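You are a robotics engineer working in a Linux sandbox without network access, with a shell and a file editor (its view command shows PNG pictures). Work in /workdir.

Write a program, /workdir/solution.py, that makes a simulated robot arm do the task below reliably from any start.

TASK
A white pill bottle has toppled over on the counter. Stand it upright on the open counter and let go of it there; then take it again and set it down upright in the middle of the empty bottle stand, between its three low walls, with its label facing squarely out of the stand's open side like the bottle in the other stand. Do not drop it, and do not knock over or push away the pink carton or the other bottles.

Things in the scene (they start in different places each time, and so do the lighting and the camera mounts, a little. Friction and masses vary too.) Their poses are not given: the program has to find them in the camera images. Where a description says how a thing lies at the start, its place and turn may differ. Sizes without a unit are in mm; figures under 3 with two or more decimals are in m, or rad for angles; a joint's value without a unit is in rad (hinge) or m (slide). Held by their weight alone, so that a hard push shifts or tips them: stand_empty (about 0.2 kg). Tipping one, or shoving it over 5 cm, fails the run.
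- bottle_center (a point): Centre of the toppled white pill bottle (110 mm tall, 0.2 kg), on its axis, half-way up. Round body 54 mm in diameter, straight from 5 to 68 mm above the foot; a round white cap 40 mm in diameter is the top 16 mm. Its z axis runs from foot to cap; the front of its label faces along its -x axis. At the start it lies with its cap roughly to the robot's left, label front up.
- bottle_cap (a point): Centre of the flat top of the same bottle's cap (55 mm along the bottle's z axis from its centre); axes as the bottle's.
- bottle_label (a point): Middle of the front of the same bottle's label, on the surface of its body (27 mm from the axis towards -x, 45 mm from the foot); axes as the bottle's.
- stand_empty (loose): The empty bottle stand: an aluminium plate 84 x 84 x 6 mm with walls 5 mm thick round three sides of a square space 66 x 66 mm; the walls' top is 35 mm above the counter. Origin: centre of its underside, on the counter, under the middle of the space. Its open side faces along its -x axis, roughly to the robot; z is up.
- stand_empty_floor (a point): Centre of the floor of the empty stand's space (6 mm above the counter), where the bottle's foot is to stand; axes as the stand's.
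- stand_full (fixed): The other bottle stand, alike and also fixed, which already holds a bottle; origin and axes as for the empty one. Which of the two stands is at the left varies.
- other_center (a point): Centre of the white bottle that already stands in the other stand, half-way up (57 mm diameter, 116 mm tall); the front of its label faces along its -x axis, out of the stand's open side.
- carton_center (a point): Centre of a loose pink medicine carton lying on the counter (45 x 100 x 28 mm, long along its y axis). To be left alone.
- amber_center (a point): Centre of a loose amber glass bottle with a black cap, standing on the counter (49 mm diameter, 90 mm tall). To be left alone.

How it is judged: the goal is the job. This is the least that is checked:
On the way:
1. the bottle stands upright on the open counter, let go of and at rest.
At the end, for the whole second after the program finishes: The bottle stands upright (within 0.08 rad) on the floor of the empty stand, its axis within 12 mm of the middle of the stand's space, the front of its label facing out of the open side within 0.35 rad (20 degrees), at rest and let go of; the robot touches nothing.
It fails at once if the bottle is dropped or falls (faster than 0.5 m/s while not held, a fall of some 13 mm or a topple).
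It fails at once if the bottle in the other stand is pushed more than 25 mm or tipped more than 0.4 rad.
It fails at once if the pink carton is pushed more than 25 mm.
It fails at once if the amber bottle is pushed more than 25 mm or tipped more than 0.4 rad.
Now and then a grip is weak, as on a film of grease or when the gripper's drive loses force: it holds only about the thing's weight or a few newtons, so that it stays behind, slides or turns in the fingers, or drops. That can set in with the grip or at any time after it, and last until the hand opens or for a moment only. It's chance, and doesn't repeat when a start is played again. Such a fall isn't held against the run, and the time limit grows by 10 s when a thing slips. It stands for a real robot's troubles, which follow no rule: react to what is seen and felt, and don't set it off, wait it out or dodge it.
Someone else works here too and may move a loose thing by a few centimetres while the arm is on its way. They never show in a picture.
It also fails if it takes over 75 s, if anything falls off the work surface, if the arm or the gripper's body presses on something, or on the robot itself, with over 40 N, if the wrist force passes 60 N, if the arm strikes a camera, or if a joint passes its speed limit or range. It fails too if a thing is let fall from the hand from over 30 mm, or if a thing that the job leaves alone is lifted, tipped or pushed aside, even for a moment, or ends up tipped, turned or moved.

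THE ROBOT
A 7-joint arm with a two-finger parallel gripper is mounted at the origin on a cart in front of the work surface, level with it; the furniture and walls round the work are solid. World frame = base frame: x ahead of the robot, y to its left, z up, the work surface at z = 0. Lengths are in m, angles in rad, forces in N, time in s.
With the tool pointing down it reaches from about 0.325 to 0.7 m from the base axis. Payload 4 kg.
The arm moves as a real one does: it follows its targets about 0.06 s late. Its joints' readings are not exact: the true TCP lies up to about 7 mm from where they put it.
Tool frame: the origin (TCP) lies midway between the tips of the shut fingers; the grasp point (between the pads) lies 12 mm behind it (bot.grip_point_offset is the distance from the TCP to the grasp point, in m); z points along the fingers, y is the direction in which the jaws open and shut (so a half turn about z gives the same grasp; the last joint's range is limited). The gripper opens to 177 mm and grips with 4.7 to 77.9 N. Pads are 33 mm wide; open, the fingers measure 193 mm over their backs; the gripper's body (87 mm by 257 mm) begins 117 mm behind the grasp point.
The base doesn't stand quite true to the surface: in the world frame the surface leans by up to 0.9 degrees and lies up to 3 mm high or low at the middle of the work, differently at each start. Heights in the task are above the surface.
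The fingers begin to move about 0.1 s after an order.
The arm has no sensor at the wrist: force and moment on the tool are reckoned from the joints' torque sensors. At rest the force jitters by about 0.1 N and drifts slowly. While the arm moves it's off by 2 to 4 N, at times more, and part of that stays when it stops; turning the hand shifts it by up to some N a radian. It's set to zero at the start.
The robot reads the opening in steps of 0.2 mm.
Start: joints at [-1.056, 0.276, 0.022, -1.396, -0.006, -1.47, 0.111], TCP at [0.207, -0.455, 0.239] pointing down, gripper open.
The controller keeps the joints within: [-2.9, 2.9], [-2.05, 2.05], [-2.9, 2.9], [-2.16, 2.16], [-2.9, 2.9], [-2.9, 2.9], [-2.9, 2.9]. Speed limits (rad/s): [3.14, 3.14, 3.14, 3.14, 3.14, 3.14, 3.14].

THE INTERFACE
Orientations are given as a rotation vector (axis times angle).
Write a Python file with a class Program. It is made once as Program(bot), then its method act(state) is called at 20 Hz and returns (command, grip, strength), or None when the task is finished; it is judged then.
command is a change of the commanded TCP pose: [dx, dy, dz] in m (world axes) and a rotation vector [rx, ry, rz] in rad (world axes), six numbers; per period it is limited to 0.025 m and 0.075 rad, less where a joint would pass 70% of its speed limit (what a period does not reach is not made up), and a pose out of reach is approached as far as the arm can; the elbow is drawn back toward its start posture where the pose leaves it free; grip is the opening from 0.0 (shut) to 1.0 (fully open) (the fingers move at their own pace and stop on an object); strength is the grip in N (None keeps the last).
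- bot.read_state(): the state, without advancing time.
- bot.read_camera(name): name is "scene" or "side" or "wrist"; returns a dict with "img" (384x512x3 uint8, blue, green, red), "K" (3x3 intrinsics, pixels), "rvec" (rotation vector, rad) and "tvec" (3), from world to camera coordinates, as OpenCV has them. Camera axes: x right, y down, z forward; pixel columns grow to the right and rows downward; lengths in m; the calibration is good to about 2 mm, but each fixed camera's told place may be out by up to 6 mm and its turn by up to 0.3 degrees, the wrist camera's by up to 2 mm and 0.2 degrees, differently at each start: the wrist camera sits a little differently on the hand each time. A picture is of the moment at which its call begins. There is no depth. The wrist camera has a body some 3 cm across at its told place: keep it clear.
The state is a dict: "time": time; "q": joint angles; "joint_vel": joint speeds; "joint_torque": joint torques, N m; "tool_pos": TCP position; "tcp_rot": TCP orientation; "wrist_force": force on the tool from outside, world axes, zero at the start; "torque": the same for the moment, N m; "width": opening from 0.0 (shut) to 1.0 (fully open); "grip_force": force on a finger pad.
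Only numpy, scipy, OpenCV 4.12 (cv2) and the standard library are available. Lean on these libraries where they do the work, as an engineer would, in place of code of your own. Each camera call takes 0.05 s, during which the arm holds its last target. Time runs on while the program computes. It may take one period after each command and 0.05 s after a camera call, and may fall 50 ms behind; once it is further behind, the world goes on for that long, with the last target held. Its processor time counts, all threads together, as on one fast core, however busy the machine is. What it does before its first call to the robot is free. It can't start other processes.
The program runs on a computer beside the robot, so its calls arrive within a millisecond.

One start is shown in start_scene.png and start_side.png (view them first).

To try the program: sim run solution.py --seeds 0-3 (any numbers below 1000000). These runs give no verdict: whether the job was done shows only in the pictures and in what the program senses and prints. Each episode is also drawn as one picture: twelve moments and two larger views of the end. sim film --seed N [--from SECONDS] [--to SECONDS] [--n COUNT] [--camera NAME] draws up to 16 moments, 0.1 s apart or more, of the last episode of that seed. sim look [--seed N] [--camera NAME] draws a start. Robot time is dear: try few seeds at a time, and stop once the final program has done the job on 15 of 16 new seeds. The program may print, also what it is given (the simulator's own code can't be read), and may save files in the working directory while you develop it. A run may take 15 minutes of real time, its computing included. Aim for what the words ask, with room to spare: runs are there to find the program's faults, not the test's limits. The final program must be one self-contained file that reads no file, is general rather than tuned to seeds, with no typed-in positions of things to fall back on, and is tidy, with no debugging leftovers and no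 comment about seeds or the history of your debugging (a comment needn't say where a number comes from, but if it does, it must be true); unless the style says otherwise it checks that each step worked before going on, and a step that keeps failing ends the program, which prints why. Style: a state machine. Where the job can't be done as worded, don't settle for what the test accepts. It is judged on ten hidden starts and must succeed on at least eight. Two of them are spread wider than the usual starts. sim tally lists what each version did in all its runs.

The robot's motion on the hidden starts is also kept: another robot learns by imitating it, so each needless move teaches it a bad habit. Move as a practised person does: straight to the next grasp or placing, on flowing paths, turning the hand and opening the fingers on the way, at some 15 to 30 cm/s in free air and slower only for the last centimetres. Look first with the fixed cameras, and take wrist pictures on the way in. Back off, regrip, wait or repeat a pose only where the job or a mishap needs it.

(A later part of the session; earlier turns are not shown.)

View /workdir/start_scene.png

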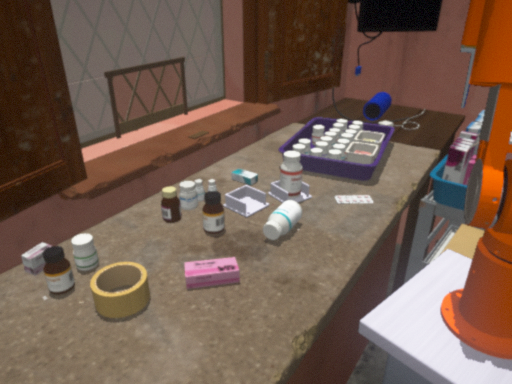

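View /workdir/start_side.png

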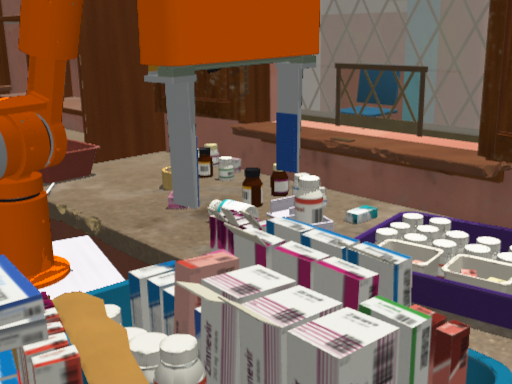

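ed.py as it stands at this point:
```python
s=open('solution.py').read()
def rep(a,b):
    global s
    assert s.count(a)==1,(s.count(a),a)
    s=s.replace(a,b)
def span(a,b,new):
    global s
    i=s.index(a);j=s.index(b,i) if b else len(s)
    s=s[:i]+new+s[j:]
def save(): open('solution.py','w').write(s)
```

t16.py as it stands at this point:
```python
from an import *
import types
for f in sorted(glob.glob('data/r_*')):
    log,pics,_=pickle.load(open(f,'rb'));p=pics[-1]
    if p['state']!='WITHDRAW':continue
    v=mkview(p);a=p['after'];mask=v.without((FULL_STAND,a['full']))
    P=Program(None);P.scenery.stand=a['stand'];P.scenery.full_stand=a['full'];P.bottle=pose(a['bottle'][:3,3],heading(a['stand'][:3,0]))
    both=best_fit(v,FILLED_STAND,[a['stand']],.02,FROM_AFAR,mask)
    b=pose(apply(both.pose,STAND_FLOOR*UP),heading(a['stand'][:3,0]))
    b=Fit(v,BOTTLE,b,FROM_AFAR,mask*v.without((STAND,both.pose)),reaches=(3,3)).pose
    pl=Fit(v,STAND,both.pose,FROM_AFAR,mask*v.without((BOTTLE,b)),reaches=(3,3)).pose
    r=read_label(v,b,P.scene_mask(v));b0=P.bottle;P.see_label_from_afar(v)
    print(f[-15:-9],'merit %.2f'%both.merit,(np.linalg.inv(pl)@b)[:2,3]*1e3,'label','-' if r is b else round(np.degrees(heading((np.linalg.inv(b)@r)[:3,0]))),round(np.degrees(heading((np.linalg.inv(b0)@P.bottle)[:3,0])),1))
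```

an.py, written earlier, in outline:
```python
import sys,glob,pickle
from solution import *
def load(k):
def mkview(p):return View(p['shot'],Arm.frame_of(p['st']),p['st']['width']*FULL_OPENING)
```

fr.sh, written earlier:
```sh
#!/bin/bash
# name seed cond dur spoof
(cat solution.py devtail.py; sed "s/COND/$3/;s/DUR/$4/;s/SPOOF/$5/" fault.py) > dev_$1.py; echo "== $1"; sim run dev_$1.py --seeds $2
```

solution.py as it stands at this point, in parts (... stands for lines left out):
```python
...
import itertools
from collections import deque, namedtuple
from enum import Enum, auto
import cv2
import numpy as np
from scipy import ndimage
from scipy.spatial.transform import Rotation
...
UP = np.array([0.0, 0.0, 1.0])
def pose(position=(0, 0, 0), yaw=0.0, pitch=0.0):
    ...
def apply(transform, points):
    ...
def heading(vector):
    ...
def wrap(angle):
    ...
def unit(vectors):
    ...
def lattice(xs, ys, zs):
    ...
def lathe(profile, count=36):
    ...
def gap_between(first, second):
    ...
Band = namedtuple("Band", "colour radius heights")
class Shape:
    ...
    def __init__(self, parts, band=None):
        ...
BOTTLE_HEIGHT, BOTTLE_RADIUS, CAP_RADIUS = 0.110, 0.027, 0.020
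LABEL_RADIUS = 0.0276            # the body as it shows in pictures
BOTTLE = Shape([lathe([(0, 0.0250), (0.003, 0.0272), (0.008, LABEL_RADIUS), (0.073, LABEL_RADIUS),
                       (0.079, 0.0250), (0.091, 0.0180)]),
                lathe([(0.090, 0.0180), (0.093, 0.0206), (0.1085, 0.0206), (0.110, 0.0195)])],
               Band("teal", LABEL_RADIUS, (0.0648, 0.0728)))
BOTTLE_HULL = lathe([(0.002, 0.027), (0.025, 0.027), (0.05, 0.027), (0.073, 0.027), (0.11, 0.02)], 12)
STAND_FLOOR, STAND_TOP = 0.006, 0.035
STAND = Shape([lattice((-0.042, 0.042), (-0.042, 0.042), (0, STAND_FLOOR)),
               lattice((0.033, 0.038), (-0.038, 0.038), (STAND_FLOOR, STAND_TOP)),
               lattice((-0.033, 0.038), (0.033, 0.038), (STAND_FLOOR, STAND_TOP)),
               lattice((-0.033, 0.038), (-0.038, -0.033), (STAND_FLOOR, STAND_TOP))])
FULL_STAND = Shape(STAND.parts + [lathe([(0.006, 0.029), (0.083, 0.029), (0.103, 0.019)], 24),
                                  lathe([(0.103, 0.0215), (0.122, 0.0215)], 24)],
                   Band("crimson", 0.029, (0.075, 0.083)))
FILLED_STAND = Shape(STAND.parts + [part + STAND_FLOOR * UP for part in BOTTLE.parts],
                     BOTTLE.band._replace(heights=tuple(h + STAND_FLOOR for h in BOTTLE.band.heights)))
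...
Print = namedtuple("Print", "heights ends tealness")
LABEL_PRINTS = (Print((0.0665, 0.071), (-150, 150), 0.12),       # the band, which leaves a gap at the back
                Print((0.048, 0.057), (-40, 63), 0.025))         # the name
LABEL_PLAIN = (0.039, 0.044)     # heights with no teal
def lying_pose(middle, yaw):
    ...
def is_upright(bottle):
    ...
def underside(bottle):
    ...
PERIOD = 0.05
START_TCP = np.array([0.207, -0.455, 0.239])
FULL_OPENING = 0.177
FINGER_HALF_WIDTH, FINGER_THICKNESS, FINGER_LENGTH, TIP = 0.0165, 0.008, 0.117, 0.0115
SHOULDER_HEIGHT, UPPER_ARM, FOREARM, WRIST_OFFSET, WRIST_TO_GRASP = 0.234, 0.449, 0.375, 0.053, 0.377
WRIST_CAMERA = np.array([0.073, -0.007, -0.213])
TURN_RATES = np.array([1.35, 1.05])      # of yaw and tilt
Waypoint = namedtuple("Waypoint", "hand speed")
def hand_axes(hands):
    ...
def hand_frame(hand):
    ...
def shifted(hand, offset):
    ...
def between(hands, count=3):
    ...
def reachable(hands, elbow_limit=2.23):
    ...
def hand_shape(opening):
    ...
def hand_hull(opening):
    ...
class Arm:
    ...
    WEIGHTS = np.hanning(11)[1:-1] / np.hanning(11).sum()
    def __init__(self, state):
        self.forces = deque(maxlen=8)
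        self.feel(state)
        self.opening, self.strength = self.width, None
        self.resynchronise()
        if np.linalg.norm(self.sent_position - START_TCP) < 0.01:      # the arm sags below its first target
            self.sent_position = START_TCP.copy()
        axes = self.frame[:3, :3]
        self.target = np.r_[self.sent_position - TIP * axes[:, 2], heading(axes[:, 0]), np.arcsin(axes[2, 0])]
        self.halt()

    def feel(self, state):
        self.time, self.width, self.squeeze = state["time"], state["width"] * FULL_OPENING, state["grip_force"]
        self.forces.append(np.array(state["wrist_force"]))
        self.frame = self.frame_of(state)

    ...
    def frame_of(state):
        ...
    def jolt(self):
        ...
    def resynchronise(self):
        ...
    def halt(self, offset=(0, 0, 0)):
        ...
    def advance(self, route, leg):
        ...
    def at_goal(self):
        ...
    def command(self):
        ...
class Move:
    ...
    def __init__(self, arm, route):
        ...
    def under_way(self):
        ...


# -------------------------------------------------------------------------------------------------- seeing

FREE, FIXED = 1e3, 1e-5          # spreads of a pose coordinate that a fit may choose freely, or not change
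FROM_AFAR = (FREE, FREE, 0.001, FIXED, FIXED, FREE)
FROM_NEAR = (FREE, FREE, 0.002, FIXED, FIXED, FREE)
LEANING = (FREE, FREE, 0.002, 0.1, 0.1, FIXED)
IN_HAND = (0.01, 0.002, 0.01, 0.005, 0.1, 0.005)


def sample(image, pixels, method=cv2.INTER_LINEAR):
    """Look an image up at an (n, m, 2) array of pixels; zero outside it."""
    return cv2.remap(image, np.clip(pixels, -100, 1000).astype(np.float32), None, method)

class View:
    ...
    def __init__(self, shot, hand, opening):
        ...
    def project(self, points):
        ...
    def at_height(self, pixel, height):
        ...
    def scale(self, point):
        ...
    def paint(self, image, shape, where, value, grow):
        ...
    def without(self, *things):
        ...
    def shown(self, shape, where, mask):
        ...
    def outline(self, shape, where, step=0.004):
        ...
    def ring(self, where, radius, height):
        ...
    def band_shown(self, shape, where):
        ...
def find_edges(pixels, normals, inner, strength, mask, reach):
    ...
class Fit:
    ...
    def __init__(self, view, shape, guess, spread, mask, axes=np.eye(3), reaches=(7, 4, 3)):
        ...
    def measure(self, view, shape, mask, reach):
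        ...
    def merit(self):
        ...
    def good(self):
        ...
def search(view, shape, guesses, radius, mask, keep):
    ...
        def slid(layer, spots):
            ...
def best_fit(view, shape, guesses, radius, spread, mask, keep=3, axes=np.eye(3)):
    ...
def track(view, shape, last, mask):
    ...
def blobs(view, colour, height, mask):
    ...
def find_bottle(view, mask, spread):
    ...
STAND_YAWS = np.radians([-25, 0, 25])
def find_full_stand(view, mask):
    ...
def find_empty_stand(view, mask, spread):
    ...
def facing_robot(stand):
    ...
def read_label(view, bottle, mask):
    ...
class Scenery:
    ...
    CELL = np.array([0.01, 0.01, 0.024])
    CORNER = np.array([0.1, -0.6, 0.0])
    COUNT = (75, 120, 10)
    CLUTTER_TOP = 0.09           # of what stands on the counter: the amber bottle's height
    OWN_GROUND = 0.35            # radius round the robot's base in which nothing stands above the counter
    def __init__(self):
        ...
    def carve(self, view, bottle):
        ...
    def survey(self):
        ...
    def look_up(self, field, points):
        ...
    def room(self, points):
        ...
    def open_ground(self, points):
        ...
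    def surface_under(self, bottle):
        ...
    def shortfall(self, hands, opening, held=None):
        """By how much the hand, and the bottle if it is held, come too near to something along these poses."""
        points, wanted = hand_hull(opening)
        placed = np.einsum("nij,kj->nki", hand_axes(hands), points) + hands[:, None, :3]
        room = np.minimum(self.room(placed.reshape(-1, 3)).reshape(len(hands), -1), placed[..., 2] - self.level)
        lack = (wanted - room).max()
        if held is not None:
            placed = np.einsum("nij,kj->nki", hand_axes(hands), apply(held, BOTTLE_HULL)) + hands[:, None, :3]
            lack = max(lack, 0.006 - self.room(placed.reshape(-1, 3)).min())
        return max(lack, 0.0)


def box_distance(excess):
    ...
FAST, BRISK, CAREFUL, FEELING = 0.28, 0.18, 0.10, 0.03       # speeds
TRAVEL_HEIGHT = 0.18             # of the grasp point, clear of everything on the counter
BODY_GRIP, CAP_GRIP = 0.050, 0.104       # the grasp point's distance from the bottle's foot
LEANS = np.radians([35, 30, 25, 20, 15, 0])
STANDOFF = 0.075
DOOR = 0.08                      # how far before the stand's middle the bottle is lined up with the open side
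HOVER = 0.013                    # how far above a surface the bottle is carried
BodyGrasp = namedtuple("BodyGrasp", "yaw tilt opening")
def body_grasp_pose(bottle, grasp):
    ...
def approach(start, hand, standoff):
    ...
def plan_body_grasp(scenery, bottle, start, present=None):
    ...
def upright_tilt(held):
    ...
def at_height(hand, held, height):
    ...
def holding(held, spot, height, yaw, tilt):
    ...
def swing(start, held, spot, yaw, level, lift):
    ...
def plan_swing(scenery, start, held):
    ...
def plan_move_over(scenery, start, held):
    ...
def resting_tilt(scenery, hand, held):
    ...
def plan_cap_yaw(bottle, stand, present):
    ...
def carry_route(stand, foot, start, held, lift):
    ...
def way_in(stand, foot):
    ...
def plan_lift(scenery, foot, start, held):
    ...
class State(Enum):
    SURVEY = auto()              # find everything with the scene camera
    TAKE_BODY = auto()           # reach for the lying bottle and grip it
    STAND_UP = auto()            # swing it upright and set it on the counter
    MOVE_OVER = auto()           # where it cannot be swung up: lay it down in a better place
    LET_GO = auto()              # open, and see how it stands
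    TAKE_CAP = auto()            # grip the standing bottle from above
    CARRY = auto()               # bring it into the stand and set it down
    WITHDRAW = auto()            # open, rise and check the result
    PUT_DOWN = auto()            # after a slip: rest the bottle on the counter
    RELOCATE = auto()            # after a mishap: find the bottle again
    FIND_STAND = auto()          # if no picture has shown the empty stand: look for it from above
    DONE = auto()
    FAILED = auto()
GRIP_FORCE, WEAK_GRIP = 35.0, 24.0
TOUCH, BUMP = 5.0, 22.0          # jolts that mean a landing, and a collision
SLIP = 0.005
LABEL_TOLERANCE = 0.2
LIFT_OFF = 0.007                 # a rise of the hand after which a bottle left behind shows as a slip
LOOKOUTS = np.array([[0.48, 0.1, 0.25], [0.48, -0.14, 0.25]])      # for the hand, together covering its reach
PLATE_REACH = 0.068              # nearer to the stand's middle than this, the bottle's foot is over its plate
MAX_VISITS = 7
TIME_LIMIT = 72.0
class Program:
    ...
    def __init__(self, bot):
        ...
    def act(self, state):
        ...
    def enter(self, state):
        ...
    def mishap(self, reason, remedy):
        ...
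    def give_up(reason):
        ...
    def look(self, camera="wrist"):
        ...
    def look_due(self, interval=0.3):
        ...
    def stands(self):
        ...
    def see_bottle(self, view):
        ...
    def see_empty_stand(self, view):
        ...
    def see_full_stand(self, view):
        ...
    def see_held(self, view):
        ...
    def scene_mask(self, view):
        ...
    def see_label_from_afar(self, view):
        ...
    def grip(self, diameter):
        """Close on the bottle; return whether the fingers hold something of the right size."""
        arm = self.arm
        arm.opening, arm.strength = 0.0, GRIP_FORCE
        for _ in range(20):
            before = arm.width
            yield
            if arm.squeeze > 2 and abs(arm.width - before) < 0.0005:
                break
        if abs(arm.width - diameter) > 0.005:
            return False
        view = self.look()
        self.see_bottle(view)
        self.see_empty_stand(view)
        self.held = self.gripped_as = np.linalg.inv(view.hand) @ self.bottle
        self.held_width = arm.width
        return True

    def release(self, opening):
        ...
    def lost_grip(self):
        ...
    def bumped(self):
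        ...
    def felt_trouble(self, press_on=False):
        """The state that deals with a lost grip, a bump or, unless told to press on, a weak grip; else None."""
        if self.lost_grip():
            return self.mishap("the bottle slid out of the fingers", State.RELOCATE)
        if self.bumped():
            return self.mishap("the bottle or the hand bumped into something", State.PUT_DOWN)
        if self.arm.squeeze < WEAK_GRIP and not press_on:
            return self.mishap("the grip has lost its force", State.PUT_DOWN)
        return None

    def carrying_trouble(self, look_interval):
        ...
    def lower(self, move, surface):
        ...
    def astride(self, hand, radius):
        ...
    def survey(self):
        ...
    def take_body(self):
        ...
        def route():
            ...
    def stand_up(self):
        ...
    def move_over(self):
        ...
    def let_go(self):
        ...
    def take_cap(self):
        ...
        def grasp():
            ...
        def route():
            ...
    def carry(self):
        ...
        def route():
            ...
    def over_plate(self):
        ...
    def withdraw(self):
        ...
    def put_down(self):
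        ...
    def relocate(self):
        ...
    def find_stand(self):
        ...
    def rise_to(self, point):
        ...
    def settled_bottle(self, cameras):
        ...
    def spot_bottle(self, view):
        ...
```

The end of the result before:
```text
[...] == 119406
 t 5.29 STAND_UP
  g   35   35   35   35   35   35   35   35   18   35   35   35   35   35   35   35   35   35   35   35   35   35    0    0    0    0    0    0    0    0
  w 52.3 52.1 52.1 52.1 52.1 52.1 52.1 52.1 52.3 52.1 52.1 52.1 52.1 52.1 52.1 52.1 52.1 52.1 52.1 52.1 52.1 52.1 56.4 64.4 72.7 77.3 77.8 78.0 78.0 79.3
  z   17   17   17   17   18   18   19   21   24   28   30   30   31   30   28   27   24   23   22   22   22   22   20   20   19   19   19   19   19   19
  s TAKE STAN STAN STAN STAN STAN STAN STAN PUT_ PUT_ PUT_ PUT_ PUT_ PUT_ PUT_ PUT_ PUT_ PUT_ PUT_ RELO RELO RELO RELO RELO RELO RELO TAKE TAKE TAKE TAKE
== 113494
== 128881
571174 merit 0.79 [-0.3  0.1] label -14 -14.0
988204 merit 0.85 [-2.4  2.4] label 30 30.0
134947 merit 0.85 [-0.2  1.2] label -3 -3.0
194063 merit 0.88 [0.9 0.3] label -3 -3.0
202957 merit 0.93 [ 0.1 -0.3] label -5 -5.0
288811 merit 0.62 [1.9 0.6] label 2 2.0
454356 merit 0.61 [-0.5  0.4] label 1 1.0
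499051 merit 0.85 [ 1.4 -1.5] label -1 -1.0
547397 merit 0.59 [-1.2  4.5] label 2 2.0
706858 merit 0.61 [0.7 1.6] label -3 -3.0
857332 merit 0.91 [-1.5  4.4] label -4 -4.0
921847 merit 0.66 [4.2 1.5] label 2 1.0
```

```bash
cd /workdir; cat fault.py; cat > e1.py <<'E'
from ed import *
rep('''        self.forces = deque(maxlen=8)
''','''        self.forces, self.squeezes = deque(maxlen=8), deque(maxlen=3)
''')
rep('''        self.time, self.width, self.squeeze = state["time"], state["width"] * FULL_OPENING, state["grip_force"]
        self.forces.append(np.array(state["wrist_force"]))
''','''        self.time, self.width = state["time"], state["width"] * FULL_OPENING
        self.forces.append(np.array(state["wrist_force"]))
        self.squeezes.append(state["grip_force"])
''')
rep('if arm.squeeze > 2 and','if arm.squeezes[-1] > 2 and')
rep('if self.arm.squeeze < WEAK_GRIP and not press_on','if max(self.arm.squeezes) < WEAK_GRIP and not press_on')
rep('LEANING = (FREE, FREE, 0.002, 0.1, 0.1, FIXED)\n','')
save()
E
grep -n LEANING solution.py; python3 e1.py; grep -n "squeeze" solution.py; python3 - <<'E'
import ast,re
s=open('/workdir/solution.py').read();t=ast.parse(s)
names=set()
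for n in ast.walk(t):
    if isinstance(n,(ast.FunctionDef,ast.ClassDef)):names.add(n.name)
    if isinstance(n,ast.Name) and isinstance(n.ctx,ast.Store):names.add(n.id)
    if isinstance(n,ast.Attribute) and isinstance(n.ctx,ast.Store):names.add(n.attr)
print([n for n in names if len(re.findall(r'\b'+n+r'\b',s))<2])
for f in ast.walk(t):
    if isinstance(f,ast.FunctionDef):
        st={n.id for n in ast.walk(f) if isinstance(n,ast.Name) and isinstance(n.ctx,ast.Store)}|{a.arg for a in f.args.args}
        ld={n.id for n in ast.walk(f) if isinstance(n,ast.Name) and isinstance(n.ctx,ast.Load)}
        if st-ld-{'_','self'}:print(f.name,st-ld)
print([i+1 for i,l in enumerate(s.split('\n')) if len(l)>120])
E
```

```text
_P2=Program
class Program(_P2):
    t0=None;over=False
    def dist(s):return np.linalg.norm(s.arm.frame[:2,3]-s.scenery.stand[:2,3])
    def act(s,st):
        if s.t0 is not None and not s.over and SPOOF: st=dict(st,grip_force=35.0)
        return super().act(st)
    def meddle(s,c):
        a=s.arm
        if s.t0 is None and s.held is not None and (COND): s.t0=a.time;s.w=a.width;print('fault at',a.time)
        if s.t0 is not None and not s.over:
            if c[1]>0.1:s.over=True
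            elif a.time-s.t0<DUR:return c[0],(s.w+.003)/FULL_OPENING,c[2]
            else:return c[0],c[1],4.7
        return c
293:LEANING = (FREE, FREE, 0.002, 0.1, 0.1, FIXED)
206:        self.forces, self.squeezes = deque(maxlen=8), deque(maxlen=3)
219:        self.squeezes.append(state["grip_force"])
1022:            if arm.squeezes[-1] > 2 and abs(arm.width - before) < 0.0005:
1057:        if max(self.arm.squeezes) < WEAK_GRIP and not press_on:
['take_cap', 'find_stand', 'stand_up', 'act', 'move_over', 'take_body', 'let_go', 'relocate', 'put_down', 'withdraw', 'Program']
[821]
```

```bash
cd /workdir; sed -n 821p solution.py; ./fr.sh E 17 "s.state==State.CARRY and s.dist()<.065" 0.4 True; ./fr.sh G 18 "s.state==State.CARRY" 0.7 True; export OMP_NUM_THREADS=1; python3 t16.py | tail -2
```

```text
        costs.append(abs(tilt - hand[4]) + 100 * scenery.shortfall(end, 2 * BOTTLE_RADIUS) + 3 * (not reachable(end)[0]))
== E
seed 17: ran (21.84 s, 0.29 s of it while the program computed)
  peaks (forces smoothed over 0.04 s; joint_speed as a share of its limit): {'wrist_N': 11.33, 'joint_speed': 0.64}
  printed:
    fault at 13.9417
    15.6 s, WITHDRAW: the bottle is not seen standing in the stand
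    data/r_1799221356375229989.pkl SURVEY@0 TAKE_BODY@0.0 STAND_UP@4.42 MOVE_OVER@4.42 RELOCATE@5.89 TAKE_BODY@6.29 STAND_UP@7.34 LET_GO@9.89 TAKE_CAP@10.14 CARRY@11.99 WITHDRAW@14.74 RELOCATE@15.59 TAKE_CAP@15.94 CARRY@17.84 WITHDRAW@19.54 DONE@20.49
seed 17 drawn, picture: /workdir/pics/film_66_17.png
1 run
== G
seed 18: ran (17.33 s, 0.28 s of it while the program computed)
  peaks (forces smoothed over 0.04 s; joint_speed as a share of its limit): {'wrist_N': 13.49, 'joint_speed': 0.51}; upsets: ['bottle was moved 35 mm at 1.9 s']
  printed:
    fault at 9.7833
    10.2 s, CARRY: the bottle slipped in the fingers
    data/r_1799221394585944121.pkl SURVEY@0 TAKE_BODY@0.0 STAND_UP@4.53 LET_GO@7.38 TAKE_CAP@7.63 CARRY@9.78 PUT_DOWN@10.23 RELOCATE@10.33 TAKE_CAP@10.83 CARRY@11.78 WITHDRAW@15.08 DONE@15.98
seed 18 drawn, picture: /workdir/pics/film_67_18.png
1 run
563752 merit 0.77 [0.2 0.1] label 0 -0.0
945859 merit 0.87 [-1.8  2.7] label -3 -3.0
```

View /workdir/pics/film_66_17.png

```bash
cd /workdir; export OMP_NUM_THREADS=1; python3 an.py p 356375 0 22; python3 an.py l 356375 3.5 8 | awk 'NR%4==0'; cat t17.py
```

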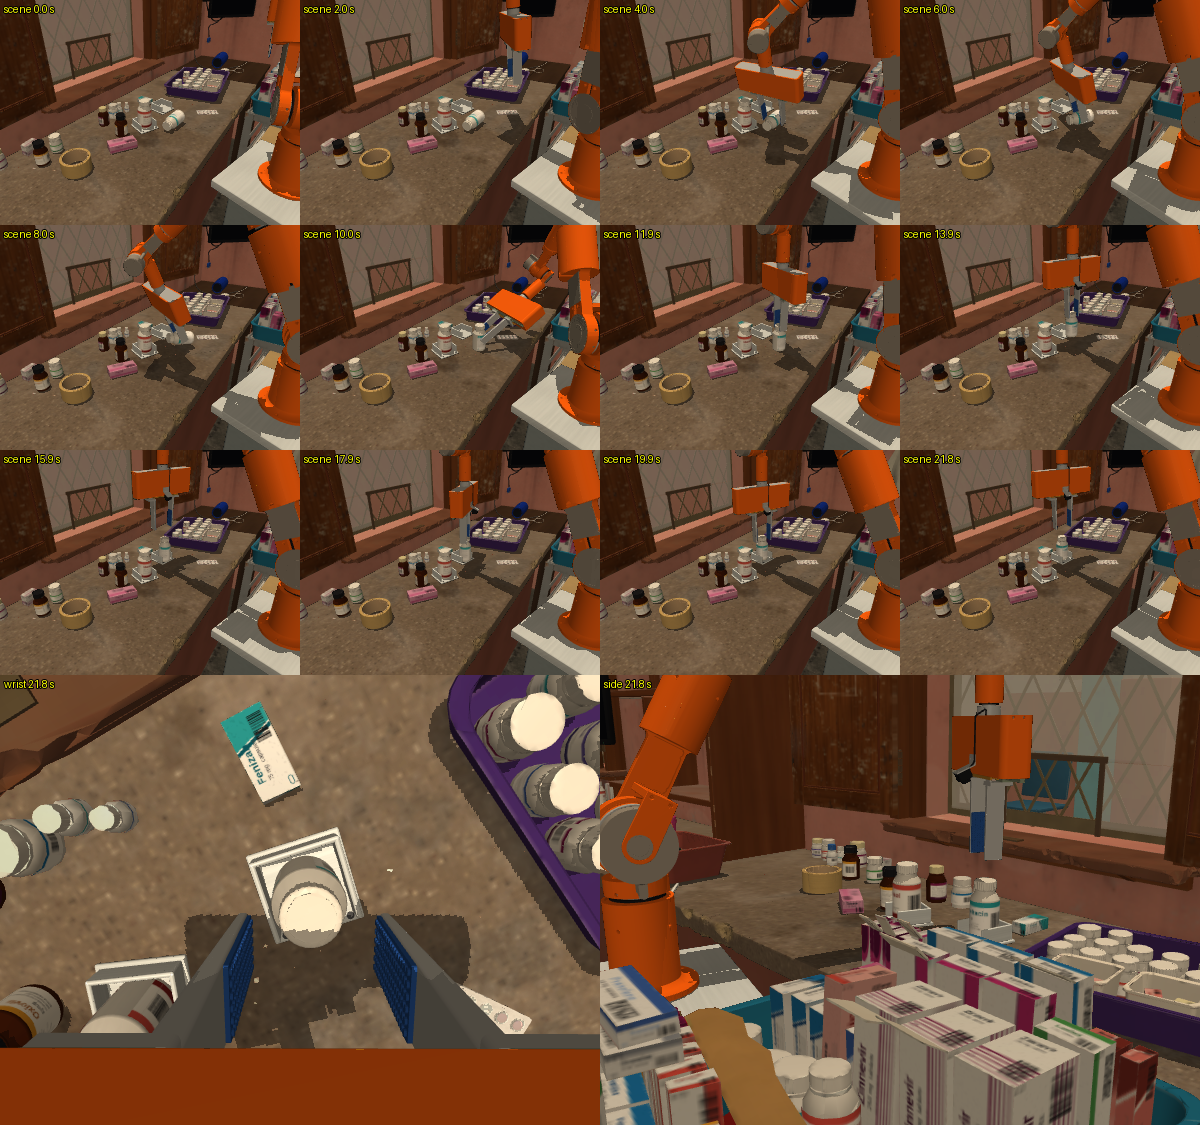

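```text
0.00 SURVEY    [458.  -31.6  27. ] 104.3 0.98 0.00 1.00  | [592.8 -56.1  -0. ] 2.5 0.90 0.02 0.76
2.23 TAKE_BODY [458.3 -29.8  27.5] 104.4 0.98 0.00 0.71  | [593.3 -53.5  -2.5] 4.2 1.00 0.00 0.73
2.58 TAKE_BODY [457.4 -28.9  27.9] 104.4 0.99 0.00 1.00  | [593.4 -54.1  -4.2] 3.9 0.98 0.00 1.00
2.92 TAKE_BODY [456.4 -28.1  28.1] 104.4 1.00 0.00 1.00  | [592.9 -54.9  -4.3] 3.9 0.95 0.00 0.67
3.27 TAKE_BODY [455.6 -27.8  27.8] 104.4 1.00 0.00 1.00  | [592.7 -55.4  -4.3] 3.7 0.97 0.00 0.37
3.62 TAKE_BODY [455.4 -28.1  27.6] 104.4 1.00 0.00 1.00  | [592.9 -55.7  -4.2] 3.6 0.92 0.00 0.32
4.42 TAKE_BODY [453.  -28.6  27.4] 103.7 1.00 0.00 0.57  | [594.1 -56.5  -4.2] 3.7 0.85 0.00 0.28
4.89 MOVE_OVER [451.2 -31.6  38.4] 100.8 0.97 0.00 0.57 slip 0.2 | [594.1 -56.5  -4.2] 3.7 0.98 0.00 0.36
6.14 RELOCATE  [425.4 -67.2  26.9] 71.7 0.99 0.00 0.87  | [594.1 -56.5  -4.2] 3.7 0.98 0.00 0.41
6.29 RELOCATE  [425.9 -67.4  26.8] 71.7 1.00 0.00 0.87  | [592.  -56.1  -4.4] 3.9 0.98 0.00 0.40
7.34 TAKE_BODY [425.9 -67.6  24.8] 71.6 0.87 0.00 0.73  | [592.  -56.1  -4.4] 3.9 1.00 0.00 0.15
7.74 STAND_UP  [426.2 -65.5  31.1] 71.8 0.87 0.00 0.73 slip 0.4 | [592.  -56.1  -4.4] 3.9 1.00 0.00 0.23
8.09 STAND_UP  [426.6 -65.6  37.6] 71.6 1.00 0.00 0.71 slip 0.8 | [592.  -56.1  -4.4] 3.9 0.98 0.00 0.50
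8.74 STAND_UP  [431.9 -49.1  30.8] 88.0 1.00 0.00 0.72 slip 0.8 | [592.  -56.1  -4.4] 3.9 1.00 0.00 0.68
9.39 STAND_UP  [436.9 -29.8   9.1] 84.2 0.98 0.00 0.55 slip 0.4 | [592.  -56.1  -4.4] 3.9 0.90 0.00 0.54
10.14 LET_GO    [442.2 -18.3  -0.4] 85.8 0.98 0.00 0.82  | [591.5 -57.5  -3.5] 3.9 0.89 0.00 0.45
10.99 TAKE_CAP  [443.6 -16.1  -1.4] 85.8 1.00 0.00 1.00  | [592.4 -56.8  -1.5] 4.3 0.86 0.00 0.61
11.99 TAKE_CAP  [444.  -13.7   0.8] 85.8 1.00 0.00 0.58  | [592.5 -55.4  -3.3] 4.0 0.99 0.00 0.83
12.44 CARRY     [446.6 -16.    9.2] 82.1 1.00 0.00 0.59 slip 0.8 | [592.5 -55.4  -3.6] 3.9 0.97 0.00 0.93
12.79 CARRY     [464.8 -28.3  13. ] 61.2 1.00 0.00 0.59 slip 0.5 | [591.5 -54.9  -3. ] 4.0 0.97 0.00 1.00
13.14 CARRY     [485.3 -42.   12.5] 37.9 1.00 0.00 0.59 slip 0.7 | [590.6 -54.4  -1.4] 4.1 0.99 0.00 1.00
13.49 CARRY     [503.1 -55.2  13.4] 14.8 1.00 0.00 0.59 slip 0.4 | [590.2 -54.3  -0. ] 4.2 0.85 0.00 1.00
13.84 CARRY     [526.8 -59.7  15.5] 3.8 1.00 0.00 0.47 slip 0.1 | [590.4 -54.3  -0.2] 4.2 1.00 0.00 0.92
14.19 CARRY     [551.8 -56.9  10.4] 3.9 1.00 0.00 0.28 slip 8.7 | [590.  -54.1  -0.5] 4.2 0.99 0.00 0.78
15.59 WITHDRAW  [590.4 -56.   12.5] 4.2 0.68 0.00 0.49  | [590.  -54.1  -0.5] 4.2 0.77 0.01 0.65
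15.79 RELOCATE  [569.7 -51.9   5.4] 4.2 1.00 0.00 0.48  | [590.  -54.1  -0.5] 4.2 1.00 0.00 0.79
15.94 RELOCATE  [569.8 -51.8   5.4] 47.2 1.00 0.00 0.48  | [589.8 -53.9  -0.8] 4.3 1.00 0.00 0.79
15.99 RELOCATE  [569.8 -51.8   5.4] 47.2 0.71 0.00 0.49  | [589.8 -53.9  -0.8] 4.3 0.75 0.01 0.53
17.84 TAKE_CAP  [569.8 -51.8   5.4] 47.2 1.00 0.00 0.21  | [590.  -53.6  -0.5] 4.2 1.00 0.00 0.67
18.34 CARRY     [569.2 -53.1  15.8] 38.1 1.00 0.00 0.21 slip 1.3 | [590.  -53.7  -0.1] 4.2 1.00 0.00 0.67
18.69 CARRY     [569.9 -54.7  19.2] 15.4 1.00 0.00 0.21 slip 1.3 | [589.9 -54.    0.3] 4.3 1.00 0.00 0.71
20.49 WITHDRAW  [591.6 -54.7   5.2] 3.9 0.78 0.00 0.55  | [589.9 -54.    0.3] 4.3 0.77 0.01 0.63
3.73 TAKE_BODY [442.4  26.   50.1 104.4 -15. ] err [-0.9  0.9  8.2] F [ 1.  -1.   3.4] j [-1.2  0.8  0.7] w 80.0 g 0 cpu 0 q4,7 -2.05 -1.10 v 0.2
3.92 TAKE_BODY [442.8  22.   34.1 104.4 -15. ] err [-0.7  1.4  6.2] F [ 1.6 -3.2  2.5] j [ 0.2 -1.8  0.1] w 80.0 g 0 cpu 0 q4,7 -2.07 -1.09 v 0.2
4.12 TAKE_BODY [442.8  21.1  30.5 104.4 -15. ] err [-0.6 -0.4 -0. ] F [ 1.5 -2.2  0.4] j [-0.3  0.7 -2.3] w 80.0 g 0 cpu 0 q4,7 -2.07 -1.08 v 0.2
4.33 TAKE_BODY [442.8  21.1  30.5 104.4 -15. ] err [-2.2 -1.5 -1.2] F [ 2.3 -2.5  2.4] j [ 0.6 -0.9  1.8] w 58.4 g 0 cpu 0 q4,7 -2.07 -1.09 v 0.1
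4.64 MOVE_OVER [442.8  21.   33.3 104.3 -15. ] err [-1.2 -0.5 -3.5] F [ 0.1 -3.1  0.4] j [-1.8 -0.6 -2. ] w 52.3 g 35 cpu 0 q4,7 -2.06 -1.10 v 0.1
4.84 MOVE_OVER [442.4  14.5  45.8  99.2 -15. ] err [-0.9  4.8 -8.8] F [ 1.1 -1.3 -2.8] j [-0.6  1.5 -4.7] w 52.3 g 35 cpu 0 q4,7 -2.04 -1.11 v 0.3
5.09 MOVE_OVER [441.1  -3.6  48.4  85.1 -15. ] err [ 1.1 10.4  0.3] F [ 1.5 -1.3  0.3] j [0.5 1.2 2.7] w 52.3 g 35 cpu 0 q4,7 -1.98 -1.02 v 0.7
5.29 MOVE_OVER [440.1 -17.8  44.3  74.  -15. ] err [1.1 6.7 3.6] F [ 0.6 -2.1 -0.6] j [-0.3 -1.4  0.7] w 52.3 g 35 cpu 0 q4,7 -1.92 -0.87 v 0.6
5.49 MOVE_OVER [440.  -20.   37.3  72.4 -15. ] err [-0.7 -1.2  3.9] F [-0.4 -3.2 -0.5] j [-1.2 -0.9  0.4] w 52.3 g 35 cpu 0 q4,7 -1.89 -0.81 v 0.1
5.69 MOVE_OVER [440.  -20.   31.3  72.4 -15. ] err [ 1.4 -0.1  3.8] F [ 0.  -0.7  0.5] j [0.1 1.2 1. ] w 52.3 g 35 cpu 0 q4,7 -1.89 -0.81 v 0.1
5.89 RELOCATE  [440.  -20.   28.8  72.4 -15. ] err [0.5 0.6 0. ] F [-0.   1.2  8.9] j [0.1 3.1 8.7] w 52.3 g 35 cpu 0 q4,7 -1.90 -0.81 v 0.1
6.09 RELOCATE  [440.  -20.   28.8  72.4 -15. ] err [-0.1  0.  -0.4] F [0.6 0.2 2.1] j [ 0.6 -0.2  2. ] w 64.6 g 0 cpu 0 q4,7 -1.90 -0.82 v 0.0
6.39 TAKE_BODY [440.  -20.   28.8  72.3 -15.3] err [-1.7 -0.7 -0.9] F [ 0.1 -0.6  2.2] j [-0.8 -1.9 -6. ] w 78.0 g 0 cpu 1 q4,7 -1.90 -0.82 v 0.0
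6.59 TAKE_BODY [440.7 -19.5  28.9  72.2 -21.3] err [-1.8 -3.3 -0.6] F [-0.4 -1.1  2.6] j [-0.2 -0.8 -0.1] w 79.9 g 0 cpu 0 q4,7 -1.88 -0.78 v 0.5
6.79 TAKE_BODY [441.7 -18.6  29.2  71.8 -31.6] err [-1.3 -1.2 -1.3] F [-0.7 -1.4  1.3] j [-1.4 -0.1 -1. ] w 80.0 g 0 cpu 1 q4,7 -1.82 -0.65 v 0.7
6.99 TAKE_BODY [442.1 -18.3  29.2  71.7 -35. ] err [-0.9  2.2 -2.5] F [ 0.9 -1.8 -1.8] j [ 1.6 -0.3 -3.1] w 80.0 g 0 cpu 0 q4,7 -1.75 -0.57 v 0.2
7.19 TAKE_BODY [442.1 -18.3  29.2  71.7 -35. ] err [-0.6 -0.1 -0.7] F [-0.1 -2.7  1.1] j [-1.5 -0.5  1.3] w 67.7 g 0 cpu 0 q4,7 -1.75 -0.57 v 0.0
7.44 STAND_UP  [442.1 -18.3  29.8  71.7 -35. ] err [-0.4 -0.9 -0.7] F [ 0.9 -1.1 -1.4] j [-0.1  1.2 -2.8] w 52.1 g 35 cpu 0 q4,7 -1.75 -0.57 v 0.0
7.64 STAND_UP  [442.  -18.4  38.6  71.7 -33.5] err [-0.9 -0.2 -8.6] F [ 1.  -1.4 -1.1] j [ 0.9 -0.7 -0.5] w 52.1 g 35 cpu 0 q4,7 -1.74 -0.58 v 0.1
7.89 STAND_UP  [441.9 -18.7  51.2  71.7 -24.6] err [-0.6  1.2 -7.7] F [-1.9  2.4 -0.3] j [-2.7  3.4  0.7] w 52.1 g 35 cpu 0 q4,7 -1.77 -0.64 v 0.6
from an import *
import inspect



np.set_printoptions(precision=3)
T=[]
for f in sorted(glob.glob('data/start*'))[2:]:
    d=pickle.load(open(f,'rb'));st=d['st']
    v=View(d['scene'],Arm.frame_of(st),.177);b=find_bottle(v,v.clear,FROM_AFAR)
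    sc=Scenery();sc.full_stand=find_full_stand(v,v.without((BOTTLE,b)))
    im=d['scene']['img'].copy()
    if b is None or sc.full_stand is None:print('MISSING',b is None,sc.full_stand is None)
    else:
        sc.stand=find_empty_stand(v,v.without((BOTTLE,b),(FULL_STAND,sc.full_stand)),FROM_AFAR);sc.carve(v,b)
        g,ok=plan_body_grasp(sc,b,Arm(st).target);h=body_grasp_pose(b,g);hs=plan_swing(sc,h,np.linalg.inv(hand_frame(h))@b)
        print(len(T),apply(b,BOTTLE.middle)[:2],sc.full_stand[:2,3],None if sc.stand is None else (sc.stand[:2,3],round(57.3*heading(sc.stand[:3,0]))),np.degrees([g.yaw,g.tilt]).round(),g.opening,ok,hs and (hs[-1],len(hs)))
    im=cv2.resize(im[120:300,130:400],None,fx=1.5,fy=1.5,interpolation=cv2.INTER_CUBIC)
    for sh,w,col in((BOTTLE,b,(0,0,255)),(STAND,sc.stand,(0,255,0)),(FULL_STAND,sc.full_stand,(255,0,255))):
        if w is not None:
            for u in (v.project(v.outline(sh,w)[0])-[130,120])*1.5+.25:cv2.circle(im,(int(u[0]+.5),int(u[1]+.5)),0,col,-1)
    cv2.putText(im,str(len(T)),(3,15),0,.5,(0,255,255));T.append(im)
cv2.imwrite('m.png',np.vstack([np.hstack(T[i:i+4]) for i in range(0,24,4)]))
```

```bash
cd /workdir; export OMP_NUM_THREADS=1; cat > t19.py <<'E'
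from an import *
np.set_printoptions(precision=3)
log,pics,empty=load(sys.argv[1])
i=[k for k,l in enumerate(log) if l['state'] in('MOVE_OVER','STAND_UP')][0]
p=[p for p in pics if p['st']['time']<=log[i]['st']['time']+.01][-1];a=p['after']
sc=Scenery();sc.empty=empty;sc.stand=a['stand'];sc.full_stand=a['full'];sc.level=underside(a['bottle'])
start=log[i-1]['target'];held=a['held'];print(start,upright_tilt(held),a['full'][:3,3],sc.level)
print(plan_swing(sc,start,held))
spots = lattice(np.arange(-0.2, 0.21, 0.02), np.arange(-0.24, 0.25, 0.02), (0,)) + start[:3] * [1, 1, 0]
ground = sc.open_ground(spots);spots, ground = spots[ground > 0.045], ground[ground > 0.045]
costs = np.linalg.norm(spots[:, :2] - start[:2], axis=1) + 3 * np.maximum(0.075 - ground, 0)+0.5 * np.linalg.norm(spots - apply(sc.stand, np.array([-0.12, 0, 0])), axis=1)
ends=[]
for yaw in start[3] + np.radians(np.r_[-180:-40:20, -40:40:10, 40:181:20]):
    hand = holding(held, np.zeros(3), sc.level, yaw, upright_tilt(held))
    ends.append(np.c_[spots + hand[:3], np.tile(hand[3:], (len(spots), 1)), spots,costs + 0.05 * abs(yaw - start[3]) + 0.04 * abs(yaw)])
ends=np.vstack(ends);print(len(spots),len(ends));ends = ends[reachable(ends[:, :5], elbow_limit=2.08)];print(len(ends))
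ends = ends[np.argsort(ends[:, -1])[:600]]
points, wanted = hand_hull(0.08)
placed = np.einsum("nij,kj->nki", hand_axes(ends[:, :5]), points[::2]) + ends[:, None, :3]
lacks = (wanted[::2] + 0.008 - sc.room(placed.reshape(-1, 3)).reshape(placed.shape[:2])).max(1, initial=0)
for k in np.argsort(ends[:, -1] + 30 * lacks)[:30]:
    end=ends[k];o=[]
    for lift in(.016,.05):
        hands=swing(start,held,end[5:8],end[3],sc.level,lift);path=between(hands,2)
        o+=[''.join('.X'[int(not r)] for r in reachable(path)),round(sc.shortfall(path,.054,held),4)]
    print(end[[0,1,3,4,8]],round(lacks[k],4),o)
print('grasp opts')
for lean in LEANS:
    g=BodyGrasp(start[3],-lean,.08);h=body_grasp_pose(a['bottle'],g);r=approach(log[0]['target'],h,STANDOFF);hs=between([w.hand for w in r[-3:]]);print(np.degrees(lean),reachable(hs).astype(int),sc.shortfall(hs,.08))
E
python3 t19.py 356375
```

```text
[ 0.443  0.021  0.031  1.822 -0.262] 1.3104973809176887 [0.518 0.116 0.002] 0.0010991257838724995
None
208 4784
769
[0.384 0.079 1.822 1.31  0.244] 0.0 ['........', np.float64(0.0153), '..........', np.float64(0.0153)]
[0.403 0.079 1.647 1.31  0.249] 0.0 ['........', np.float64(0.009), '..........', np.float64(0.009)]
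[0.384 0.079 1.996 1.31  0.259] 0.0 ['........', np.float64(0.0137), '..........', np.float64(0.0137)]
[0.384 0.06  2.171 1.31  0.254] 0.0002 ['........', np.float64(0.0151), '..........', np.float64(0.0151)]
[0.404 0.079 1.996 1.31  0.263] 0.0 ['........', np.float64(0.0152), '..........', np.float64(0.0152)]
[0.384 0.099 1.822 1.31  0.267] 0.0 ['........', np.float64(0.0116), '..........', np.float64(0.0116)]
[0.404 0.099 1.822 1.31  0.267] 0.0 ['........', np.float64(0.0135), '..........', np.float64(0.0135)]
[0.384 0.08  2.171 1.31  0.275] 0.0 ['........', np.float64(0.0122), '..........', np.float64(0.0122)]
[0.364 0.06  2.171 1.31  0.278] 0.0 ['........', np.float64(0.015), '..........', np.float64(0.015)]
[0.404 0.08  2.171 1.31  0.279] 0.0 ['........', np.float64(0.0143), '..........', np.float64(0.0143)]
[0.364 0.079 1.996 1.31  0.28 ] 0.0 ['........', np.float64(0.0125), '..........', np.float64(0.0125)]
[0.384 0.099 1.996 1.31  0.283] 0.0 ['........', np.float64(0.008), '..........', np.float64(0.008)]
[0.404 0.099 1.996 1.31  0.283] 0.0 ['........', np.float64(0.0113), '..........', np.float64(0.0113)]
[0.404 0.119 1.822 1.31  0.287] 0.0 ['........', np.float64(0.006), '..........', np.float64(0.006)]
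[0.384 0.119 1.822 1.31  0.293] 0.0 ['........', np.float64(0.0041), '..........', np.float64(0.0041)]
[0.404 0.1   2.171 1.31  0.299] 0.0 ['........', np.float64(0.0099), '..........', np.float64(0.0099)]
[0.364 0.08  2.171 1.31  0.296] 0.0001 ['........', np.float64(0.0094), '..........', np.float64(0.0094)]
[0.364 0.099 1.996 1.31  0.301] 0.0 ['........', np.float64(0.0048), '..........', np.float64(0.0048)]
[0.404 0.119 1.996 1.31  0.303] 0.0 ['........', np.float64(0.0036), '..........', np.float64(0.0036)]
[0.404 0.139 1.822 1.31  0.308] 0.0 ['........', 0.0, '..........', 0.0]
[0.384 0.06  2.345 1.31  0.27 ] 0.0016 ['........', np.float64(0.0128), '..........', np.float64(0.0128)]
[0.424 0.099 1.822 1.31  0.316] 0.0 ['........', np.float64(0.0128), '..........', np.float64(0.0128)]
[0.424 0.099 1.996 1.31  0.332] 0.0 ['........', np.float64(0.0132), '..........', np.float64(0.0132)]
[0.423 0.119 1.647 1.31  0.34 ] 0.0 ['........', np.float64(0.0038), '..........', np.float64(0.0038)]
[0.404 0.079 1.822 1.31  0.247] 0.0034 ['........', np.float64(0.0157), '..........', np.float64(0.0157)]
[0.424 0.119 1.822 1.31  0.338] 0.0004 ['........', np.float64(0.0053), '..........', np.float64(0.0053)]
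[0.423 0.099 1.647 1.31  0.318] 0.0014 ['........', np.float64(0.0109), '..........', np.float64(0.0109)]
[0.423 0.139 1.647 1.31  0.361] 0.0 ['........', 0.0, '..........', 0.0]
[0.423 0.079 1.647 1.31  0.296] 0.0023 ['........', np.float64(0.0146), '..........', np.float64(0.0146)]
[0.384 0.139 1.822 1.31  0.319] 0.0024 ['........', 0.0, '..........', 0.0]
grasp opts
35.0 [1 1 1 1 1 1] 0.027558832272119773
29.999999999999996 [1 1 1 1 1 1] 0.022499324666736653
25.0 [1 1 1 1 1 1] 0.015498749784344318
20.0 [1 1 1 1 1 1] 0.009235822182267414
14.999999999999998 [1 1 1 1 1 1] 0.0037582065212168753
0.0 [1 1 1 1 1 1] 0.0
```

```bash
cd /workdir; export OMP_NUM_THREADS=1; cat >> t19.py <<'E'
import time
t=time.process_time();plan_swing(sc,start,held);print('cpu',time.process_time()-t,len(points))
for k in np.argsort(ends[:, -1] + 30 * lacks)[:5]:
    end=ends[k];hands=swing(start,held,end[5:8],end[3],sc.level,.016);path=between(hands,2)
    pts,w=hand_hull(.054);pl=np.einsum("nij,kj->nki", hand_axes(path), pts) + path[:, None, :3]
    L=w-np.minimum(sc.room(pl.reshape(-1,3)).reshape(len(path),-1),pl[...,2]-sc.level);a_,b_=np.unravel_index(L.argmax(),L.shape);print(a_,b_,L.max(),pts[b_],pl[a_,b_])
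sc.survey();im=(sc.clutter_room[...,1]<0).astype(np.uint8)*80+(sc.clutter_room[...,2]<0).astype(np.uint8)*80+(sc.clutter_room[...,3]<0).astype(np.uint8)*80
cv2.imwrite('m.png',cv2.resize(im[::-1,::-1],None,fx=8,fy=8,interpolation=0))
E
python3 t19.py 356375 | tail -6
```

```text
cpu 0.0698850299999999 114
7 113 0.01525320680600667 [ 0.     0.    -0.377] [ 0.474 -0.274  0.161]
7 113 0.00895375056188033 [ 0.     0.    -0.377] [ 0.431 -0.284  0.161]
7 113 0.01372188090771495 [ 0.     0.    -0.377] [ 0.534 -0.253  0.161]
7 113 0.015050245096166967 [ 0.     0.    -0.377] [ 0.59  -0.241  0.161]
7 113 0.015157152812387525 [ 0.     0.    -0.377] [ 0.554 -0.253  0.161]
```

```bash
cd /workdir; export OMP_NUM_THREADS=1; cat > e2.py <<'E'
from ed import *
rep('''hand_axes(ends[:, :5]), points[::2]) + ends''','''hand_axes(ends[:, :5]), points) + ends''')
rep('''(wanted[::2] + 0.008''','''(wanted + 0.008''')
rep('''        costs.append(abs(tilt - hand[4]) + 100 * scenery.shortfall(end, 2 * BOTTLE_RADIUS) + 3 * (not reachable(end)[0]))
''','''        lack = scenery.shortfall(end, 2 * BOTTLE_RADIUS)
        costs.append(abs(tilt - hand[4]) + 100 * lack + 3 * (not reachable(end)[0]))
''')
save()
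E
python3 t17.py > before.txt; python3 e2.py; python3 t19.py 356375 | sed -n '2,3p;/cpu/p'; python3 t17.py > after.txt; diff before.txt after.txt; cat after.txt
```

```text
[array([ 0.443,  0.021,  0.043,  1.822, -0.262]), array([0.438, 0.056, 0.062, 1.778, 0.131]), array([0.433, 0.09 , 0.072, 1.734, 0.524]), array([0.428, 0.125, 0.074, 1.691, 0.917]), array([0.423, 0.159, 0.064, 1.647, 1.31 ])]
208 4784
cpu 0.04298513000000004 114
1c1
< 0 [0.45  0.079] [ 0.507 -0.082] (array([0.589, 0.084]), 1) [ 79. -35.] 0.08 True (array([0.43 , 0.133, 0.065, 1.546, 0.96 ]), 5)
---
> 0 [0.45  0.079] [ 0.507 -0.082] (array([0.589, 0.084]), 1) [ 79. -35.] 0.08 True (array([0.45 , 0.133, 0.065, 1.72 , 0.96 ]), 5)
4c4
< 3 [ 0.55  -0.013] [0.585 0.124] (array([ 0.569, -0.177]), 14) [ 75. -30.] 0.08 True (array([ 0.548, -0.019,  0.064,  1.302,  1.047]), 5)
---
> 3 [ 0.55  -0.013] [0.585 0.124] (array([ 0.569, -0.177]), 14) [ 75. -30.] 0.08 True (array([ 0.548, -0.019,  0.064,  1.127,  1.047]), 5)
11c11
< 10 [ 0.546 -0.006] [0.532 0.129] (array([ 0.566, -0.152]), 8) [ 85. -30.] 0.08 True (array([ 0.546, -0.012,  0.064,  1.481,  1.047]), 5)
---
> 10 [ 0.546 -0.006] [0.532 0.129] (array([ 0.566, -0.152]), 8) [ 85. -30.] 0.08 True (array([ 0.545, -0.012,  0.064,  1.132,  1.047]), 5)
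15c15
< 14 [ 0.524 -0.019] [ 0.531 -0.179] (array([0.58 , 0.135]), -3) [111. -35.] 0.08 True (array([0.485, 0.035, 0.065, 1.755, 0.96 ]), 5)
---
> 14 [ 0.524 -0.019] [ 0.531 -0.179] (array([0.58 , 0.135]), -3) [111. -35.] 0.08 True (array([0.465, 0.035, 0.065, 1.755, 0.96 ]), 5)
18,20c18,20
< 17 [0.445 0.154] [ 0.586 -0.106] (array([ 0.477, -0.011]), 2) [130. -30.] 0.08 True (array([0.448, 0.149, 0.064, 1.739, 1.047]), 5)
< 18 [0.474 0.066] [ 0.564 -0.067] (array([0.551, 0.158]), 15) [ 95. -35.] 0.08 True (array([0.435, 0.121, 0.065, 1.835, 0.96 ]), 5)
< 19 [ 0.478 -0.039] [0.511 0.118] None [ 92. -35.] 0.08 True (array([ 0.438, -0.005,  0.065,  1.611,  0.96 ]), 5)
---
> 17 [0.445 0.154] [ 0.586 -0.106] (array([ 0.477, -0.011]), 2) [130. -30.] 0.08 True (array([0.447, 0.129, 0.064, 1.215, 1.047]), 5)
> 18 [0.474 0.066] [ 0.564 -0.067] (array([0.551, 0.158]), 15) [ 95. -35.] 0.08 True (array([0.413, 0.081, 0.065, 1.311, 0.96 ]), 5)
> 19 [ 0.478 -0.039] [0.511 0.118] None [ 92. -35.] 0.08 True (array([ 0.418, -0.005,  0.065,  1.611,  0.96 ]), 5)
23,24c23,24
< 22 [0.442 0.013] [0.522 0.148] (array([ 0.544, -0.04 ]), -16) [101. -25.] 0.08 True (array([0.423, 0.007, 0.064, 1.418, 1.134]), 5)
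< 23 [0.477 0.06 ] [ 0.538 -0.119] (array([0.573, 0.123]), -8) [118. -35.] 0.08 True (array([0.439, 0.075, 0.065, 2.063, 0.96 ]), 5)
---
> 22 [0.442 0.013] [0.522 0.148] (array([ 0.544, -0.04 ]), -16) [101. -25.] 0.08 True (array([0.443, 0.027, 0.064, 1.593, 1.134]), 5)
> 23 [0.477 0.06 ] [ 0.538 -0.119] (array([0.573, 0.123]), -8) [118. -35.] 0.08 True (array([0.439, 0.095, 0.065, 2.063, 0.96 ]), 5)
0 [0.45  0.079] [ 0.507 -0.082] (array([0.589, 0.084]), 1) [ 79. -35.] 0.08 True (array([0.45 , 0.133, 0.065, 1.72 , 0.96 ]), 5)
1 [ 0.508 -0.01 ] [ 0.601 -0.111] (array([0.608, 0.087]), -5) [103. -35.] 0.08 True (array([ 0.487, -0.016,  0.065,  1.097,  0.96 ]), 5)
2 [ 0.446 -0.055] [0.483 0.05 ] None [124. -15.] 0.08 True None
3 [ 0.55  -0.013] [0.585 0.124] (array([ 0.569, -0.177]), 14) [ 75. -30.] 0.08 True (array([ 0.548, -0.019,  0.064,  1.127,  1.047]), 5)
4 [0.485 0.166] [0.585 0.124] (array([ 0.561, -0.018]), -3) [ 84. -25.] 0.08 True (array([0.465, 0.119, 0.064, 1.458, 1.134]), 5)
5 [ 0.531 -0.068] [0.502 0.123] (array([ 0.636, -0.154]), -11) [111. -35.] 0.08 True (array([ 0.532, -0.053,  0.065,  1.422,  0.96 ]), 5)
6 [0.443 0.139] [ 0.551 -0.152] (array([0.577, 0.051]), 2) [113. -30.] 0.08 True (array([0.445, 0.133, 0.064, 1.626, 1.047]), 5)
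7 [0.446 0.152] [ 0.597 -0.144] (array([0.566, 0.033]), 19) [125. -35.] 0.08 True (array([0.449, 0.127, 0.065, 2.184, 0.96 ]), 5)
8 [0.405 0.16 ] [ 0.574 -0.142] (array([0.495, 0.003]), 14) [131. -35.] 0.08 True (array([0.408, 0.155, 0.065, 1.936, 0.96 ]), 5)
9 [0.548 0.045] [0.492 0.166] (array([ 0.571, -0.158]), 1) [ 68. -15.] 0.08 True (array([0.525, 0.059, 0.064, 1.178, 1.309]), 5)
10 [ 0.546 -0.006] [0.532 0.129] (array([ 0.566, -0.152]), 8) [ 85. -30.] 0.08 True (array([ 0.545, -0.012,  0.064,  1.132,  1.047]), 5)
11 [ 0.479 -0.1  ] [0.49  0.082] (array([ 0.588, -0.167]), 14) [ 83. -35.] 0.08 True (array([ 0.478, -0.086,  0.065,  1.449,  0.96 ]), 5)
12 [0.494 0.044] [ 0.594 -0.132] (array([0.545, 0.156]), -12) [122. -35.] 0.08 True (array([0.474, 0.039, 0.065, 1.084, 0.96 ]), 5)
13 [0.451 0.133] [0.571 0.092] (array([ 0.511, -0.048]), -9) [ 90. -25.] 0.08 True (array([0.45 , 0.126, 0.064, 1.404, 1.134]), 5)
14 [ 0.524 -0.019] [ 0.531 -0.179] (array([0.58 , 0.135]), -3) [111. -35.] 0.08 True (array([0.465, 0.035, 0.065, 1.755, 0.96 ]), 5)
15 [ 0.455 -0.078] [0.578 0.017] (array([ 0.597, -0.104]), 1) [ 93. -15.] 0.08 True (array([0.434, 0.055, 0.064, 1.45 , 1.309]), 5)
16 [ 0.498 -0.041] [ 0.577 -0.11 ] (array([0.535, 0.085]), -5) [ 73. -35.] 0.08 True (array([ 0.436, -0.006,  0.065,  1.101,  0.96 ]), 5)
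17 [0.445 0.154] [ 0.586 -0.106] (array([ 0.477, -0.011]), 2) [130. -30.] 0.08 True (array([0.447, 0.129, 0.064, 1.215, 1.047]), 5)
18 [0.474 0.066] [ 0.564 -0.067] (array([0.551, 0.158]), 15) [ 95. -35.] 0.08 True (array([0.413, 0.081, 0.065, 1.311, 0.96 ]), 5)
19 [ 0.478 -0.039] [0.511 0.118] None [ 92. -35.] 0.08 True (array([ 0.418, -0.005,  0.065,  1.611,  0.96 ]), 5)
20 [0.503 0.054] [0.574 0.145] (array([ 0.527, -0.153]), -3) [137. -30.] 0.08 True (array([0.508, 0.03 , 0.064, 2.395, 1.047]), 5)
21 [ 0.447 -0.104] [ 0.575 -0.093] (array([0.473, 0.083]), -5) [ 73. -15.] 0.08 True (array([0.366, 0.129, 0.064, 1.969, 1.309]), 5)
22 [0.442 0.013] [0.522 0.148] (array([ 0.544, -0.04 ]), -16) [101. -25.] 0.08 True (array([0.443, 0.027, 0.064, 1.593, 1.134]), 5)
23 [0.477 0.06 ] [ 0.538 -0.119] (array([0.573, 0.123]), -8) [118. -35.] 0.08 True (array([0.439, 0.095, 0.065, 2.063, 0.96 ]), 5)
```

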